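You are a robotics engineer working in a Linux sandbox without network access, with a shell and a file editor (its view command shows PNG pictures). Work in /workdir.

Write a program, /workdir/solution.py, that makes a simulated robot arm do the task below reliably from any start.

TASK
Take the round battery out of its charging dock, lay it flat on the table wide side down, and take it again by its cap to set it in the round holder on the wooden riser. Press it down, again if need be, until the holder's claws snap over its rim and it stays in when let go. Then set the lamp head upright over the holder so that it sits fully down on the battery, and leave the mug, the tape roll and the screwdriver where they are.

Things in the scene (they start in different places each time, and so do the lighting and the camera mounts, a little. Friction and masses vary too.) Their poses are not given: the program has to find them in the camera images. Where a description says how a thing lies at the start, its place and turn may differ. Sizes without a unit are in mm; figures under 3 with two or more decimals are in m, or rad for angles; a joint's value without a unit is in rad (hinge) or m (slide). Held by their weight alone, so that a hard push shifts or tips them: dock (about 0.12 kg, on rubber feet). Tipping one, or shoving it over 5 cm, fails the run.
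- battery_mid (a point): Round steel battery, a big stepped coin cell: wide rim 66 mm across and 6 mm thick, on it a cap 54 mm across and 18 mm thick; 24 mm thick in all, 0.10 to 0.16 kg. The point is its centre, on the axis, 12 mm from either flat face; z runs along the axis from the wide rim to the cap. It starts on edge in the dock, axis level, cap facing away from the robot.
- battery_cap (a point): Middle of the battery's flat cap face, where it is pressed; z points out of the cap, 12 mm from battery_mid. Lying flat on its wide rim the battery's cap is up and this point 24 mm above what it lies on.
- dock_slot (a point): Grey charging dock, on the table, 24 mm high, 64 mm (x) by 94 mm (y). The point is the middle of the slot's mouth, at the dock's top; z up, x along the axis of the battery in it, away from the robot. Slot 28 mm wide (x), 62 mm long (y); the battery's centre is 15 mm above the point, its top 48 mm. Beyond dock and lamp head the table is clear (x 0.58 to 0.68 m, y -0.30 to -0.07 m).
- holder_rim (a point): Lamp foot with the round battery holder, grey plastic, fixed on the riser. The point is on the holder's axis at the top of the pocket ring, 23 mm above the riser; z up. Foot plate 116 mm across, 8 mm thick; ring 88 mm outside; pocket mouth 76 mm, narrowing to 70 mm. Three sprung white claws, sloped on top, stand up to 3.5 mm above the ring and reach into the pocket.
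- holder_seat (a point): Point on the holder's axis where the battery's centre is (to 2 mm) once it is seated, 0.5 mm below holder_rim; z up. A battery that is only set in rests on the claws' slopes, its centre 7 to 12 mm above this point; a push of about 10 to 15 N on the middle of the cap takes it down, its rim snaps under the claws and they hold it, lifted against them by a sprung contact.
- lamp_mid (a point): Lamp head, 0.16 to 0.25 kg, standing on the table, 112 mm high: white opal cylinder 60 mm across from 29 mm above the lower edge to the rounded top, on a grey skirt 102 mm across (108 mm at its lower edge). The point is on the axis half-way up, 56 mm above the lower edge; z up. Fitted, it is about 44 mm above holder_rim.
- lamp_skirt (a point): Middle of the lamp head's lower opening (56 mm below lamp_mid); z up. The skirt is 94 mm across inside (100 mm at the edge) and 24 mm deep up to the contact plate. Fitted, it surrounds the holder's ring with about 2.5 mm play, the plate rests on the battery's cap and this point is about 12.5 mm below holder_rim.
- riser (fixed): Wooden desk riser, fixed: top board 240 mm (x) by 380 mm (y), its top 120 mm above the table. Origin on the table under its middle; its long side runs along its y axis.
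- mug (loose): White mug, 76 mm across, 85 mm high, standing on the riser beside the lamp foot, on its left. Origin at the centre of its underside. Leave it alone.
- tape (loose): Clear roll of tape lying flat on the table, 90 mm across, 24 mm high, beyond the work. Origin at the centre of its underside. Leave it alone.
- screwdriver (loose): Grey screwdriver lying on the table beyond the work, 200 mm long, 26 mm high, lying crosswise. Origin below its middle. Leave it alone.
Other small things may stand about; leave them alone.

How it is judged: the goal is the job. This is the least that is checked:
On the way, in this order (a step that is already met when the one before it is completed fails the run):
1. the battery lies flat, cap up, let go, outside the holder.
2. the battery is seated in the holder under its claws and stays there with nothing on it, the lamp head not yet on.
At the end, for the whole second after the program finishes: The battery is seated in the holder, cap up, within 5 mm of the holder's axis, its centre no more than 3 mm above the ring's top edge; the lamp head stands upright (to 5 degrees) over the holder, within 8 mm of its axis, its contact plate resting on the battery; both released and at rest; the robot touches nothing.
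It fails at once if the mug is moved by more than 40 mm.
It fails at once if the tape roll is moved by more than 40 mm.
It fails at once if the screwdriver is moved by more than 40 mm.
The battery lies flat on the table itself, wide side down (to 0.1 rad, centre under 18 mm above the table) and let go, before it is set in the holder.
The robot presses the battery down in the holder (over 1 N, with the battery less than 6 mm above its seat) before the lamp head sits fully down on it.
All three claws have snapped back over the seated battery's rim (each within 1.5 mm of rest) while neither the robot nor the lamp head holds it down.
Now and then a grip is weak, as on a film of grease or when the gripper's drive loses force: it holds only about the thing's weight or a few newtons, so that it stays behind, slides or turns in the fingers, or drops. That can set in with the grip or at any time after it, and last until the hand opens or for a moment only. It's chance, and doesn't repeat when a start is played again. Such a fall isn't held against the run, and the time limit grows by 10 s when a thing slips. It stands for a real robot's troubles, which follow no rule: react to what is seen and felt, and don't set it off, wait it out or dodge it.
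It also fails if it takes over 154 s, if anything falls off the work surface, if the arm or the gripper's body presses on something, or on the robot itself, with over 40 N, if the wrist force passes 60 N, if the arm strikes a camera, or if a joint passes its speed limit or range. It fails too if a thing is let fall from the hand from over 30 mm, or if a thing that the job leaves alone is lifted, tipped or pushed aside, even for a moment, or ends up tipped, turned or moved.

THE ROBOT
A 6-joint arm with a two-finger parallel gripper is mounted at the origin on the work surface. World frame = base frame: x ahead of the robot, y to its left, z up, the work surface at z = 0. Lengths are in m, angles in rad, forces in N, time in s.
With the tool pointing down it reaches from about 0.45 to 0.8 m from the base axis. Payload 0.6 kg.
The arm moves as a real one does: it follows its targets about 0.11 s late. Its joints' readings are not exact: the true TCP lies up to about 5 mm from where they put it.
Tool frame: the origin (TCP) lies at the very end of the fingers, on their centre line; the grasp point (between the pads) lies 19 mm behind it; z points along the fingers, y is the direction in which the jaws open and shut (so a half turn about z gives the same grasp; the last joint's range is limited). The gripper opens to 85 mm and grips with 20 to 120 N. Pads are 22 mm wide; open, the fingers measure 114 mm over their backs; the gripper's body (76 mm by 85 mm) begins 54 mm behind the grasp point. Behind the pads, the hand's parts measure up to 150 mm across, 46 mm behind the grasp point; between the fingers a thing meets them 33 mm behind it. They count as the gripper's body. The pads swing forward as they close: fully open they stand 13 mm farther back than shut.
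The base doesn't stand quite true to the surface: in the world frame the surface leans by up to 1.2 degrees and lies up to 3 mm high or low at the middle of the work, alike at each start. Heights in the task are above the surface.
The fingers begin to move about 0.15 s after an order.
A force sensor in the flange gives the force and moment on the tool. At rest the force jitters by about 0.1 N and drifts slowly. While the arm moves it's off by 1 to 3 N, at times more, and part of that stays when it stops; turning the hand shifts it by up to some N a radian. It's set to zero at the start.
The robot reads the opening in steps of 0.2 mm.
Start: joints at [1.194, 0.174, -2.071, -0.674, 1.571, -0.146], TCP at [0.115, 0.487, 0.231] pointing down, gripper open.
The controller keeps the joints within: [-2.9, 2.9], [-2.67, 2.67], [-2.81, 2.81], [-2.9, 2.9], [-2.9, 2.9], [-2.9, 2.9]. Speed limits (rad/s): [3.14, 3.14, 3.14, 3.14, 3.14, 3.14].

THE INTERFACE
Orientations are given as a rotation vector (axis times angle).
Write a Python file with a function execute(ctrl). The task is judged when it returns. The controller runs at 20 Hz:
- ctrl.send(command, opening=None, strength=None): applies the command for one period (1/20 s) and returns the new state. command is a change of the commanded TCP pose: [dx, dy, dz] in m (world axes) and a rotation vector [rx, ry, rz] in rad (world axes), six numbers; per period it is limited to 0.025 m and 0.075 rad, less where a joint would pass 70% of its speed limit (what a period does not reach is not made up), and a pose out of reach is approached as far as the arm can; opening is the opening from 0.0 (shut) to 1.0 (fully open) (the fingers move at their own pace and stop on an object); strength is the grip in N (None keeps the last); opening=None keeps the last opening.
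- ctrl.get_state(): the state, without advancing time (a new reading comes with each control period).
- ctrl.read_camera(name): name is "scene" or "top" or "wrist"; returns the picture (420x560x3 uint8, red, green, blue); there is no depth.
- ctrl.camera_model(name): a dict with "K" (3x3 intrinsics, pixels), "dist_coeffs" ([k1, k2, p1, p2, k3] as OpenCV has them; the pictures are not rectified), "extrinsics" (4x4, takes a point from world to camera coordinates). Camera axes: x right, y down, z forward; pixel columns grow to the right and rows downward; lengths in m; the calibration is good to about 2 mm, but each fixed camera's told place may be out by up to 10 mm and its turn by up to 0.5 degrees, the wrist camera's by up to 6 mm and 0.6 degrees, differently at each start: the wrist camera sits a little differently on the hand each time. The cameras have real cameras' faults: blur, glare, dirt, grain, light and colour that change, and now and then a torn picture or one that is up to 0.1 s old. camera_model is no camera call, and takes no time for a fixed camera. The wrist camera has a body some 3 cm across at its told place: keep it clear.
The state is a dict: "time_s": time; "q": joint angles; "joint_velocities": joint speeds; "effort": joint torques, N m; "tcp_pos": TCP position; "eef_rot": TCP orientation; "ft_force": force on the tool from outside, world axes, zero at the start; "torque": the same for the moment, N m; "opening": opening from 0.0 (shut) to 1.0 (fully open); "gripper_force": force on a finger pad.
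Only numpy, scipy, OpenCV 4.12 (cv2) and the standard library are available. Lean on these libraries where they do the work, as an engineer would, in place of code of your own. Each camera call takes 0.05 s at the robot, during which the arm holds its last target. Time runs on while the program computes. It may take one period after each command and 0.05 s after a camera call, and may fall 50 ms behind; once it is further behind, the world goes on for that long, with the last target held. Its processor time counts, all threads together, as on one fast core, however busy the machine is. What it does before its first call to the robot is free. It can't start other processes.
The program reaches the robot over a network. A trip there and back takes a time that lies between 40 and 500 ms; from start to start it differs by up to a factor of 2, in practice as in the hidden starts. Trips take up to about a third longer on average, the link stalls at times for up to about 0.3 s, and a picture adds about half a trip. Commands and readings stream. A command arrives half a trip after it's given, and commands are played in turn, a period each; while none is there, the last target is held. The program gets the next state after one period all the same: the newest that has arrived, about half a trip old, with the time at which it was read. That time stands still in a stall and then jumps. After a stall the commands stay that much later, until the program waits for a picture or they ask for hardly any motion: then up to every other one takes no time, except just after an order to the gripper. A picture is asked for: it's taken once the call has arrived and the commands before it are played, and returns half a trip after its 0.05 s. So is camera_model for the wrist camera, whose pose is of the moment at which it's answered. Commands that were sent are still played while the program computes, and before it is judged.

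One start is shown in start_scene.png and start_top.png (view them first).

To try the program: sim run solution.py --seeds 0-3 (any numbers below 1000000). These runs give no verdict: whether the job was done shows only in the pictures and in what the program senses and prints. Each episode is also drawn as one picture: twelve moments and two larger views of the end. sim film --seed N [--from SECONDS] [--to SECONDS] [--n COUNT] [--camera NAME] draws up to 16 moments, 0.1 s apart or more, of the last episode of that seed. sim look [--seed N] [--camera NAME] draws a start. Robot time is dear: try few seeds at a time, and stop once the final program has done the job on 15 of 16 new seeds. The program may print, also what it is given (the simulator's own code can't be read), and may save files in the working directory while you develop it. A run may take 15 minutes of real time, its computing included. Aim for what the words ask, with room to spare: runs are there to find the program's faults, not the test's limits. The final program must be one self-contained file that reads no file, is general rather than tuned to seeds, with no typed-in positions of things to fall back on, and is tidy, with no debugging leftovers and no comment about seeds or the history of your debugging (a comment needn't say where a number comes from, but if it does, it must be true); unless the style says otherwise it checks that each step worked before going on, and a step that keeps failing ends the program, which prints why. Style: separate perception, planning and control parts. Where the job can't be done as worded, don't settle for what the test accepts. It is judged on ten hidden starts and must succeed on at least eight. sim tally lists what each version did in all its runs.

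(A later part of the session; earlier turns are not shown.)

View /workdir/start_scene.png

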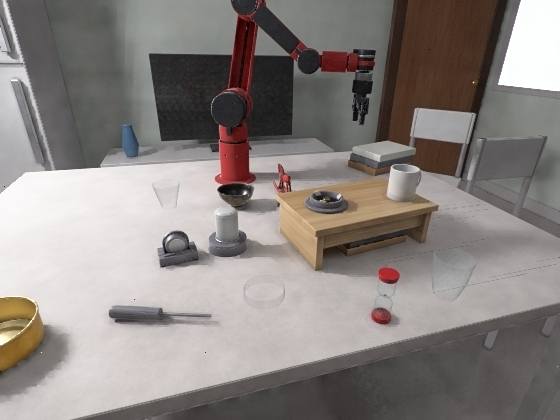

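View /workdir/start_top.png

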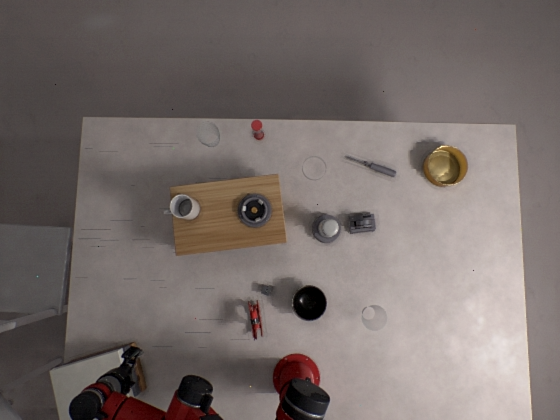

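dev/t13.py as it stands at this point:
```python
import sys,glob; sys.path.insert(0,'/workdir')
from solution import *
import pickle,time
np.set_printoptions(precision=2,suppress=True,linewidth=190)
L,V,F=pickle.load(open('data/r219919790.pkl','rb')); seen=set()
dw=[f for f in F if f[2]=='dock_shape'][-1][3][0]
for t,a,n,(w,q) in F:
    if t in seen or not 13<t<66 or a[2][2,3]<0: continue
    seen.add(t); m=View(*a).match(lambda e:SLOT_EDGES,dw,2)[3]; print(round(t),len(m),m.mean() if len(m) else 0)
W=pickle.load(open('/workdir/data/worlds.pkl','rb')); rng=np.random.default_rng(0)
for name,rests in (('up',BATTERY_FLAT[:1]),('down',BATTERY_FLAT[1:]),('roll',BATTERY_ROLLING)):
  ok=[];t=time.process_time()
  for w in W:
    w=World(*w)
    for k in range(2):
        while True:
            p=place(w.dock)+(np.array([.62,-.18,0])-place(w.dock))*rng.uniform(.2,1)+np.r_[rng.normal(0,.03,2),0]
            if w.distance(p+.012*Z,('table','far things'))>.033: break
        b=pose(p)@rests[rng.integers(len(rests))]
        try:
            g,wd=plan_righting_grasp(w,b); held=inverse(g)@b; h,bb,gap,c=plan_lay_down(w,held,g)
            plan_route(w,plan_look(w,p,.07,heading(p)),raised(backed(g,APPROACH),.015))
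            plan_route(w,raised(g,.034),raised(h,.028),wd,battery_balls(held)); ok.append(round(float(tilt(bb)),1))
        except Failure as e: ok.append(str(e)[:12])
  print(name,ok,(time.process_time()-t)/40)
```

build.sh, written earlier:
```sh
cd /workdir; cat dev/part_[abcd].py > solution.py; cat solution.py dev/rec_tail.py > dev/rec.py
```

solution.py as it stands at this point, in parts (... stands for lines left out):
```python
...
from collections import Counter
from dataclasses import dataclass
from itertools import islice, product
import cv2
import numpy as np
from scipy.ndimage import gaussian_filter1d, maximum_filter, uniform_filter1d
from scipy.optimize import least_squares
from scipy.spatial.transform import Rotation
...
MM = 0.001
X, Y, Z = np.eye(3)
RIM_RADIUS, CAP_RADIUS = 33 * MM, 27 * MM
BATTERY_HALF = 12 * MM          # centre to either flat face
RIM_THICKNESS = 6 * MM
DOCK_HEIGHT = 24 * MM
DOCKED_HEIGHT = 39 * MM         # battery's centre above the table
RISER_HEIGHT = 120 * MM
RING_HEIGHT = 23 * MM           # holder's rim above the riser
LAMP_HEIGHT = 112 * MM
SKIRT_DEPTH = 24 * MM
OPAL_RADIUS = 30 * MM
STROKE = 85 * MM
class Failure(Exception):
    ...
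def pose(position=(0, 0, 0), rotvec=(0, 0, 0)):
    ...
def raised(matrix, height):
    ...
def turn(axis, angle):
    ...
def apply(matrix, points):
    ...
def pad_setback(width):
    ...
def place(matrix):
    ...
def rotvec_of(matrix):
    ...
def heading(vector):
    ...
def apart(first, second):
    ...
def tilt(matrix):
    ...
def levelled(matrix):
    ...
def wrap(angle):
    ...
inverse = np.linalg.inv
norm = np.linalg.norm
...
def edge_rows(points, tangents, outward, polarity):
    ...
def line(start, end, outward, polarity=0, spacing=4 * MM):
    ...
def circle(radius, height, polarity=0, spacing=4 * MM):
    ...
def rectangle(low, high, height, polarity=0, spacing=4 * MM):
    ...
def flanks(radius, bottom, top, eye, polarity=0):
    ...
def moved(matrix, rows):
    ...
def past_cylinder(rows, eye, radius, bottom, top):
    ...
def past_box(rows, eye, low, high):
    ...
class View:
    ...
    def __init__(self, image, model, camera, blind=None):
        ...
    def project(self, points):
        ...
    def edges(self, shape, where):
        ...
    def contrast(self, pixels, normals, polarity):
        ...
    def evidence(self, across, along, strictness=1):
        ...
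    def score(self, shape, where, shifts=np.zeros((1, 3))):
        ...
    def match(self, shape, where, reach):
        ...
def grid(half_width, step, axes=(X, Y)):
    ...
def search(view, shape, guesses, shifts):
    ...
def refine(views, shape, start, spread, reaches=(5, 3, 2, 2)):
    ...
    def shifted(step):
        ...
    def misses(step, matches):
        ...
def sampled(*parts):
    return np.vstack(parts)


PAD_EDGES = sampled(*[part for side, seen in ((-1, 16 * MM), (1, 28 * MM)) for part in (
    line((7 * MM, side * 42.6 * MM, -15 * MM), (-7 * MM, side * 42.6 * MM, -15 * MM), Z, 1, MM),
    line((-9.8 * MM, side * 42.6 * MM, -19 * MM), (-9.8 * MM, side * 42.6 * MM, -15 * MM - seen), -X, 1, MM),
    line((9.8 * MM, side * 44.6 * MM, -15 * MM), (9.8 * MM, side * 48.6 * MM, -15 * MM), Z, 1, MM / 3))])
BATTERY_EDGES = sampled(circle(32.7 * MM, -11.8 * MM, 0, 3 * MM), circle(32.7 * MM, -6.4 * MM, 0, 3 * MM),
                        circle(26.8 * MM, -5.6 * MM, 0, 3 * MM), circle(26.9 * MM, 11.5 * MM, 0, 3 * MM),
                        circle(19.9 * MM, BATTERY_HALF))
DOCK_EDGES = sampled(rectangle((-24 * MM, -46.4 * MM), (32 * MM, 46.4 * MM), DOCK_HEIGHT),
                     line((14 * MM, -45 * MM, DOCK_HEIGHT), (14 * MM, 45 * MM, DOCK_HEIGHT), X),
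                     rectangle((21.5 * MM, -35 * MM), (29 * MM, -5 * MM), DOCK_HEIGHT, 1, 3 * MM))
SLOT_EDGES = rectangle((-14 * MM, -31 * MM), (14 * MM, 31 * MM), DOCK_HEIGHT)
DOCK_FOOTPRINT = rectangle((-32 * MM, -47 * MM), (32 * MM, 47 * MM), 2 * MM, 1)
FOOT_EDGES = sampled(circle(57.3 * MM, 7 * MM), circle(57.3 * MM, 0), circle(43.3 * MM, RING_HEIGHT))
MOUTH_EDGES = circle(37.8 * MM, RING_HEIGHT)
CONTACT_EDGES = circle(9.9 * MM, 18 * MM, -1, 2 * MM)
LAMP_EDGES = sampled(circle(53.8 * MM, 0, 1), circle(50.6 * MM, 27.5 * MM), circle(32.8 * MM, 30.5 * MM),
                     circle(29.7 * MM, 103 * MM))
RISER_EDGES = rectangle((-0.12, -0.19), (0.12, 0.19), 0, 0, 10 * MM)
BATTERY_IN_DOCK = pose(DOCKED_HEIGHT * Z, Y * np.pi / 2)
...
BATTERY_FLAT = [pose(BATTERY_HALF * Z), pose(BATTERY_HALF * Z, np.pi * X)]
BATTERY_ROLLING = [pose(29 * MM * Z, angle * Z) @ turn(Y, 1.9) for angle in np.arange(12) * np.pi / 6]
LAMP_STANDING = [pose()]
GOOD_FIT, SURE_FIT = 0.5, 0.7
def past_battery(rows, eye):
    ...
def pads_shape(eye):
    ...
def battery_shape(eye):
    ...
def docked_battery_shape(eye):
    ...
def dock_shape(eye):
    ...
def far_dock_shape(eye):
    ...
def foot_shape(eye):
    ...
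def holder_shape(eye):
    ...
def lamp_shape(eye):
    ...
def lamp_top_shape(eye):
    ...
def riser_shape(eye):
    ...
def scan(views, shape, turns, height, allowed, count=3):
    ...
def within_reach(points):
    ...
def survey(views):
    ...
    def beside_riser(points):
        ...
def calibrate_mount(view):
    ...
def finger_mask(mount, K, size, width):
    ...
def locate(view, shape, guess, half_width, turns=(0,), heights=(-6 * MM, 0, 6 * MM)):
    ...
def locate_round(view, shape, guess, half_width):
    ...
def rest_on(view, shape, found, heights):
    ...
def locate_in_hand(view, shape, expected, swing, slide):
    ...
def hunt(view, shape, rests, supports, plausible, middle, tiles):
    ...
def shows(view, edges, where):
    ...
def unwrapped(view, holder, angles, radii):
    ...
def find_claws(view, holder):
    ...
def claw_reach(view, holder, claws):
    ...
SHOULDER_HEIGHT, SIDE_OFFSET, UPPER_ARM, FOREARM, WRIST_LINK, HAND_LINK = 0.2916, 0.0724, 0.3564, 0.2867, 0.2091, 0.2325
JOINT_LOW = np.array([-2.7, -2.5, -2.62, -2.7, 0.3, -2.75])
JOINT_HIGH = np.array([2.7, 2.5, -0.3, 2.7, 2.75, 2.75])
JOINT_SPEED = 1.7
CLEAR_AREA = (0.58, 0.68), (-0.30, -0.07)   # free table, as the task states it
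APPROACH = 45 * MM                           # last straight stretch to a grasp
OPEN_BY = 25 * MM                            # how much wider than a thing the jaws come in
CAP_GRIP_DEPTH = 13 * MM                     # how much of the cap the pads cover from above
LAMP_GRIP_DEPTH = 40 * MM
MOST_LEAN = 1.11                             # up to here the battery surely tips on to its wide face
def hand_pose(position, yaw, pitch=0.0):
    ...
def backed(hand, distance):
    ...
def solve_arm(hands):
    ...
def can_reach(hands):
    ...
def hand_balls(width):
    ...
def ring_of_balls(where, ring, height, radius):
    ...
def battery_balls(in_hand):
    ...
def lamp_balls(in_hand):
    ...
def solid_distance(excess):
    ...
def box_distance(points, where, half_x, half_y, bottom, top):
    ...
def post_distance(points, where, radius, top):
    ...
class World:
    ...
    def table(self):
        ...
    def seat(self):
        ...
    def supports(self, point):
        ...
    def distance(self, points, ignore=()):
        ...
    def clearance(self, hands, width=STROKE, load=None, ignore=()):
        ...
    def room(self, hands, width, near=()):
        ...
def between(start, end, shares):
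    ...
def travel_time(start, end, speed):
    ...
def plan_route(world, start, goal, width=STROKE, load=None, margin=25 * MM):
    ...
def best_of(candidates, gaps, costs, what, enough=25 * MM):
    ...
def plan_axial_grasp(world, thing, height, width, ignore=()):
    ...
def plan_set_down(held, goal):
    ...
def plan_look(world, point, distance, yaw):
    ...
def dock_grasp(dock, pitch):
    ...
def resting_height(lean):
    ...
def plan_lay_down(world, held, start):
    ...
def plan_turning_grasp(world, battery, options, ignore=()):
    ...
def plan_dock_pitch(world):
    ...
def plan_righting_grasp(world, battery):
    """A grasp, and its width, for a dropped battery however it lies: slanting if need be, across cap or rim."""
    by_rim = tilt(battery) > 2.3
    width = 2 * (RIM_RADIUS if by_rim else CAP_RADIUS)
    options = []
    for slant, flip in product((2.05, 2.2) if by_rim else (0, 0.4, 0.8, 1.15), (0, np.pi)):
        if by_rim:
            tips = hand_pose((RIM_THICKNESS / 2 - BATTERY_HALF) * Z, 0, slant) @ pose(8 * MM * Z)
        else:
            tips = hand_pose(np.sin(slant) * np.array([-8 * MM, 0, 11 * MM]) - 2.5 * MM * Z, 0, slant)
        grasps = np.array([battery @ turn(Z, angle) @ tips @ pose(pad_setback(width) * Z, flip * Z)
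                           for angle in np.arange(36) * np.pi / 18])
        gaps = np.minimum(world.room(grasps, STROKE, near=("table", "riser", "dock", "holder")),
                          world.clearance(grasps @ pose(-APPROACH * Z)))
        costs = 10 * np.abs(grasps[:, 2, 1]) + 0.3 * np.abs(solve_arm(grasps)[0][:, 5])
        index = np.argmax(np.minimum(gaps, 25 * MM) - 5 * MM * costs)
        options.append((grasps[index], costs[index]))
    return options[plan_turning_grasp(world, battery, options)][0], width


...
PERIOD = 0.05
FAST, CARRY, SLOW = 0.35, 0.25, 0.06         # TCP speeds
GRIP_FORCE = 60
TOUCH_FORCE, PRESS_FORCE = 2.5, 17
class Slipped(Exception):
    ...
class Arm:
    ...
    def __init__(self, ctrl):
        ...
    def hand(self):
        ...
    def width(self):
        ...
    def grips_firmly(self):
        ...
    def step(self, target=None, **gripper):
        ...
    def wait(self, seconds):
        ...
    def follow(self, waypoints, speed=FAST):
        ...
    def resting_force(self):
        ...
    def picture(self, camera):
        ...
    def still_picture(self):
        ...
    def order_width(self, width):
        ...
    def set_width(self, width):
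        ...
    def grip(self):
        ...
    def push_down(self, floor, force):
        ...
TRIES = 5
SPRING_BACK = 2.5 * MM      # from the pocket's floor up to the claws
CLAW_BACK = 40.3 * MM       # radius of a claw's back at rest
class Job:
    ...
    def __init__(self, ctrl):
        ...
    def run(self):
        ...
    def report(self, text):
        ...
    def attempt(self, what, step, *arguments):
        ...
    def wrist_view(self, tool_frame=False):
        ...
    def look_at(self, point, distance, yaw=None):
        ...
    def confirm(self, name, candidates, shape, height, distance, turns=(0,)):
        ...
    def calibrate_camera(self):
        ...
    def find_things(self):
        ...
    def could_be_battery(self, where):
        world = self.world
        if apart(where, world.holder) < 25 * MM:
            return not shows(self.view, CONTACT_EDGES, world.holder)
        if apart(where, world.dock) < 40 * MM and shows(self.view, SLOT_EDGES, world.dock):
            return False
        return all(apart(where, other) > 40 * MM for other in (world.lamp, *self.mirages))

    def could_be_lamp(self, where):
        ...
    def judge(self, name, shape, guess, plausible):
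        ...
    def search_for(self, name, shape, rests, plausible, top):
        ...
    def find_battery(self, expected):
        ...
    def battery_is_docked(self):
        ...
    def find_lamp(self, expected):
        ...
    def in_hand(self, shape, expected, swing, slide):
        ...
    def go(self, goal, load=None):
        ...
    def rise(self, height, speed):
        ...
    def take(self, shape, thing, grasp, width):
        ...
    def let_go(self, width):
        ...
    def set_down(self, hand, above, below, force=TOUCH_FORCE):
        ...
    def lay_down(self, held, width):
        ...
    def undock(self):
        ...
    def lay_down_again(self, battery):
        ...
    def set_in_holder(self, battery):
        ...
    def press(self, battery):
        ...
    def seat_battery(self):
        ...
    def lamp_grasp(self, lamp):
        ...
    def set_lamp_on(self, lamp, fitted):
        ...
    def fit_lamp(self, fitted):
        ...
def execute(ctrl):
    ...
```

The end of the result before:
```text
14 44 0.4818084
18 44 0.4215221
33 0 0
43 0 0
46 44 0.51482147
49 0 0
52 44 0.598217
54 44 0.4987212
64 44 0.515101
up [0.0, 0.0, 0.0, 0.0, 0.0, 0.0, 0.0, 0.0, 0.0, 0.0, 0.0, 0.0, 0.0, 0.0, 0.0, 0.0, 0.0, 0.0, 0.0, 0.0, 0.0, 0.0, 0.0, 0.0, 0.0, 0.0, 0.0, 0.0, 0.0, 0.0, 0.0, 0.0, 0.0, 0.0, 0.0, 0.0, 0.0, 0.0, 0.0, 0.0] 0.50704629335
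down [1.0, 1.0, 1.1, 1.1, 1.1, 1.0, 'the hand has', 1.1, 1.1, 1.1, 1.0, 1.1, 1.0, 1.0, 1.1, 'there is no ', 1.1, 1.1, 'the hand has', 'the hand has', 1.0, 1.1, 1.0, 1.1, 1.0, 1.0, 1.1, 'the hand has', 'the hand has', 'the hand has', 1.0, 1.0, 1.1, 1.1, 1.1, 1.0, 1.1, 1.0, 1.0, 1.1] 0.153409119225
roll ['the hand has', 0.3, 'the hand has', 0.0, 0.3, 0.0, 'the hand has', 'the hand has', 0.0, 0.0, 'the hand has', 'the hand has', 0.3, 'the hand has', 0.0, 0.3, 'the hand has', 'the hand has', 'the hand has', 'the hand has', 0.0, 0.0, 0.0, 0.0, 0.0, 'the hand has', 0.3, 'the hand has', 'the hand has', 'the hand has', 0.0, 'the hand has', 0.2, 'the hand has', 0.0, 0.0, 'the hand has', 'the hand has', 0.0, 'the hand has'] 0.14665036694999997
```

```bash
cd /workdir; python3 - <<'E'
def rep(a,b):
    global s
    assert s.count(a)==1,(s.count(a),a)
    s=s.replace(a,b)
s=open('dev/part_b.py').read()
rep("SLOT_EDGES = rectangle((-14 * MM, -31 * MM), (14 * MM, 31 * MM), DOCK_HEIGHT)\n","")
open('dev/part_b.py','w').write(s)
s=open('dev/part_d.py').read()
rep('''        if apart(where, world.dock) < 40 * MM and shows(self.view, SLOT_EDGES, world.dock):
            return False
''','''        if apart(where, world.dock) < 45 * MM and abs(where[2, 2]) < 0.6:
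            return False        # it cannot stay on edge on top of the dock, but the slot looks like that
''')
open('dev/part_d.py','w').write(s)
s=open('dev/part_c.py').read()
i=s.index("    by_rim = tilt(battery) > 2.3")
s=s[:i]+'''    options, widths = [], []
    for slant, flip in product((0, 0.4, 0.8, 1.15, 1.6, 1.85, 2.05, 2.2), (0, np.pi)):
        if abs(slant - tilt(battery)) > 1.25:
            continue
        if slant > np.pi / 2:
            width = 2 * RIM_RADIUS
            tips = hand_pose((RIM_THICKNESS / 2 - BATTERY_HALF) * Z, 0, slant) @ pose(8 * MM * Z)
        else:
            width = 2 * CAP_RADIUS
            tips = hand_pose(np.sin(slant) * np.array([-8 * MM, 0, 11 * MM]) - 2.5 * MM * Z, 0, slant)
        grasps = np.array([battery @ turn(Z, angle) @ tips @ pose(pad_setback(width) * Z, flip * Z)
                           for angle in np.arange(36) * np.pi / 18])
        gaps = np.minimum(world.room(grasps, STROKE, near=("table", "riser", "dock", "holder")),
                          world.clearance(grasps @ pose(-APPROACH * Z)))
        costs = 10 * np.abs(grasps[:, 2, 1]) + 0.3 * np.abs(solve_arm(grasps)[0][:, 5])
        index = np.argmax(np.minimum(gaps, 25 * MM) - 5 * MM * costs)
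        options.append((grasps[index], costs[index]))
        widths.append(width)
    index = plan_turning_grasp(world, battery, options)
    return options[index][0], widths[index]
'''
open('dev/part_c.py','w').write(s)
E
sh dev/build.sh; sed -i '/^for t,a,n/,/seen.add/d' dev/t13.py; OMP_NUM_THREADS=1 python3 dev/t13.py
mk(){ (cat solution.py; echo "DROPS = $2"; cat dev/inj_tail.py dev/rec_tail.py) > dev/inj$1.py; }
mk A "{('lay_down',1):-1}"; mk C "{('set_in_holder',1):.5,('set_lamp_on',1):.7}"
sim run dev/injA.py --seeds 10 > a.log &  sim run dev/injC.py --seeds 15 > c.log; wait; cat a.log c.log
```

```text
up [0.0, 0.0, 0.0, 0.0, 0.0, 0.0, 0.0, 0.0, 0.0, 0.0, 0.0, 0.0, 0.0, 0.0, 0.0, 0.0, 0.0, 0.0, 0.0, 0.0, 0.0, 0.0, 0.0, 0.0, 0.0, 0.0, 0.0, 0.0, 0.0, 0.0, 0.0, 0.0, 0.0, 0.0, 0.0, 0.0, 0.0, 0.0, 0.0, 0.0] 0.5584605433250001
down [1.0, 1.0, 1.1, 1.1, 1.1, 1.0, 'the hand has', 1.1, 1.1, 1.1, 1.0, 1.1, 1.0, 1.0, 1.1, 'there is no ', 1.1, 1.1, 'the hand has', 'the hand has', 1.0, 1.1, 1.0, 1.1, 1.0, 1.0, 1.1, 'the hand has', 'the hand has', 'the hand has', 1.0, 1.0, 1.1, 1.1, 1.1, 1.0, 1.1, 1.0, 1.0, 1.1] 0.16664539820000002
roll [0.5, 0.3, 0.5, 0.0, 0.3, 0.0, 0.9, 0.7, 0.0, 0.0, 0.5, 0.5, 0.3, 0.5, 0.0, 0.3, 0.8, 0.9, 0.6, 0.9, 0.0, 0.0, 0.0, 0.0, 0.0, 0.5, 0.3, 0.5, 0.8, 0.8, 0.5, 0.8, 0.2, 0.8, 0.0, 0.0, 0.8, 0.5, 0.0, 0.5] 0.6191683306000001
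seed 10: ran (121.74 s, 5.72 s of it while the program computed)
  peaks (forces smoothed over 0.04 s; joint_speed as a share of its limit): {'wrist_N': 32.32, 'joint_speed': 0.54}
  printed:
       9.8 s  holder at [0.585 0.132 0.123], fit 0.84
      12.9 s  lamp head at [ 0.416 -0.401  0.001], fit 0.84
      15.2 s  dock at [ 0.391 -0.175  0.002], fit 0.77
      15.2 s  take the battery from the dock and lay it down
      22.3 s  in hand: 1.6 mm and 0.01 rad off, fit 0.70, grip 62 N
       INJECT unturned
      26.4 s  it slipped out of the hand
      34.1 s  battery at [ 0.554 -0.169  0.012], tilt 3.08, fit 0.84
      34.1 s  lay the battery flat on the table
      39.0 s  the grip is weak, gripping again
      42.0 s  in hand: 1.5 mm and 0.03 rad off, fit 0.77, grip 65 N
      48.5 s  in hand: 2.0 mm and 0.01 rad off, fit 0.66, grip 66 N
      52.0 s  set down -0.4 mm from the expected height, 2.9 N
      57.2 s  battery at [ 0.606 -0.11   0.018], tilt 0.01, fit 0.64
      57.2 s  set the battery in the holder
      61.8 s  in hand: 2.7 mm and 0.02 rad off, fit 0.55, grip 62 N
      65.5 s  in hand: 6.4 mm and 0.25 rad off, fit 0.75, grip 62 N
      70.4 s  set down -0.8 mm from the expected height, 2.6 N
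      73.8 s  battery at [0.579 0.135 0.157], tilt 0.03, fit 0.75
      73.8 s  set the battery in the holder
      78.2 s  in hand: 2.5 mm and 0.37 rad off, fit 0.64, grip 64 N
      80.9 s  in hand: 1.8 mm and 0.07 rad off, fit 0.63, grip 66 N
      84.1 s  set down +3.1 mm from the expected height, 2.6 N
      87.6 s  battery at [0.586 0.132 0.157], tilt 0.01, fit 0.74
      87.6 s  press the battery down
      94.7 s  pressed with 17.0 N to -0.6 mm
      98.2 s  it stays down (-0.4 N on the fingers), claws [-0.7 -0.4 -0. ] mm out
     101.4 s  lamp head at [ 0.416 -0.4    0.002], tilt 0.01, fit 0.85
     101.4 s  set the lamp head on
     105.8 s  in hand: 1.5 mm and 0.01 rad off, fit 0.69, grip 65 N
     110.5 s  in hand: 2.5 mm and 0.01 rad off, fit 0.72, grip 65 N
     117.0 s  set down -0.3 mm from the expected height, 5.6 N
     120.2 s  lamp head at [0.585 0.132 0.137], tilt 0.01, fit 0.80
     120.2 s  done
    /workdir/data/r220327841.pkl
seed 10 drawn, picture: /workdir/pics/film_37_10.png
1 run
seed 15: ran (103.46 s, 6.03 s of it while the program computed)
  peaks (forces smoothed over 0.04 s; joint_speed as a share of its limit): {'wrist_N': 23.18, 'joint_speed': 0.51}
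  printed:
       8.9 s  holder at [0.546 0.155 0.123], fit 0.84
      12.2 s  lamp head at [ 0.561 -0.441 -0.001], fit 0.76
      14.6 s  dock at [ 0.418 -0.177  0.001], fit 0.77
      14.6 s  take the battery from the dock and lay it down
      21.6 s  in hand: 2.5 mm and 0.02 rad off, fit 0.66, grip 62 N
      25.6 s  in hand: 1.9 mm and 0.03 rad off, fit 0.87, grip 63 N
      29.0 s  set down -1.3 mm from the expected height, 2.7 N
      33.1 s  battery at [ 0.601 -0.233  0.013], tilt 0.03, fit 0.71
      33.1 s  set the battery in the holder
      37.5 s  in hand: 1.5 mm and 0.01 rad off, fit 0.66, grip 65 N
       INJECT set_in_holder [ 0.573 -0.037  0.172]
      40.7 s  it slipped out of the hand
      45.5 s  battery at [0.55  0.006 0.017], tilt 0.04, fit 0.74
      45.5 s  set the battery in the holder
      50.5 s  in hand: 1.0 mm and 0.02 rad off, fit 0.66, grip 64 N
      54.5 s  in hand: 2.1 mm and 0.03 rad off, fit 0.74, grip 64 N
      57.6 s  set down +2.9 mm from the expected height, 2.7 N
      60.6 s  battery at [0.546 0.155 0.158], tilt 0.01, fit 0.79
      60.6 s  press the battery down
      68.7 s  pressed with 17.0 N to -0.5 mm
      72.2 s  it stays down (-0.7 N on the fingers), claws [-0.7 -0.1 -0.3] mm out
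      75.4 s  lamp head at [ 0.561 -0.441  0.   ], tilt 0.01, fit 0.82
      75.4 s  set the lamp head on
      79.8 s  in hand: 0.2 mm and 0.02 rad off, fit 0.74, grip 65 N
       INJECT set_lamp_on [ 0.55  -0.013  0.229]
      83.8 s  it slipped out of the hand
    Stopped: the lamp head is lost.
    /workdir/data/r220306305.pkl
seed 15 drawn, picture: /workdir/pics/film_36_15.png
1 run
```

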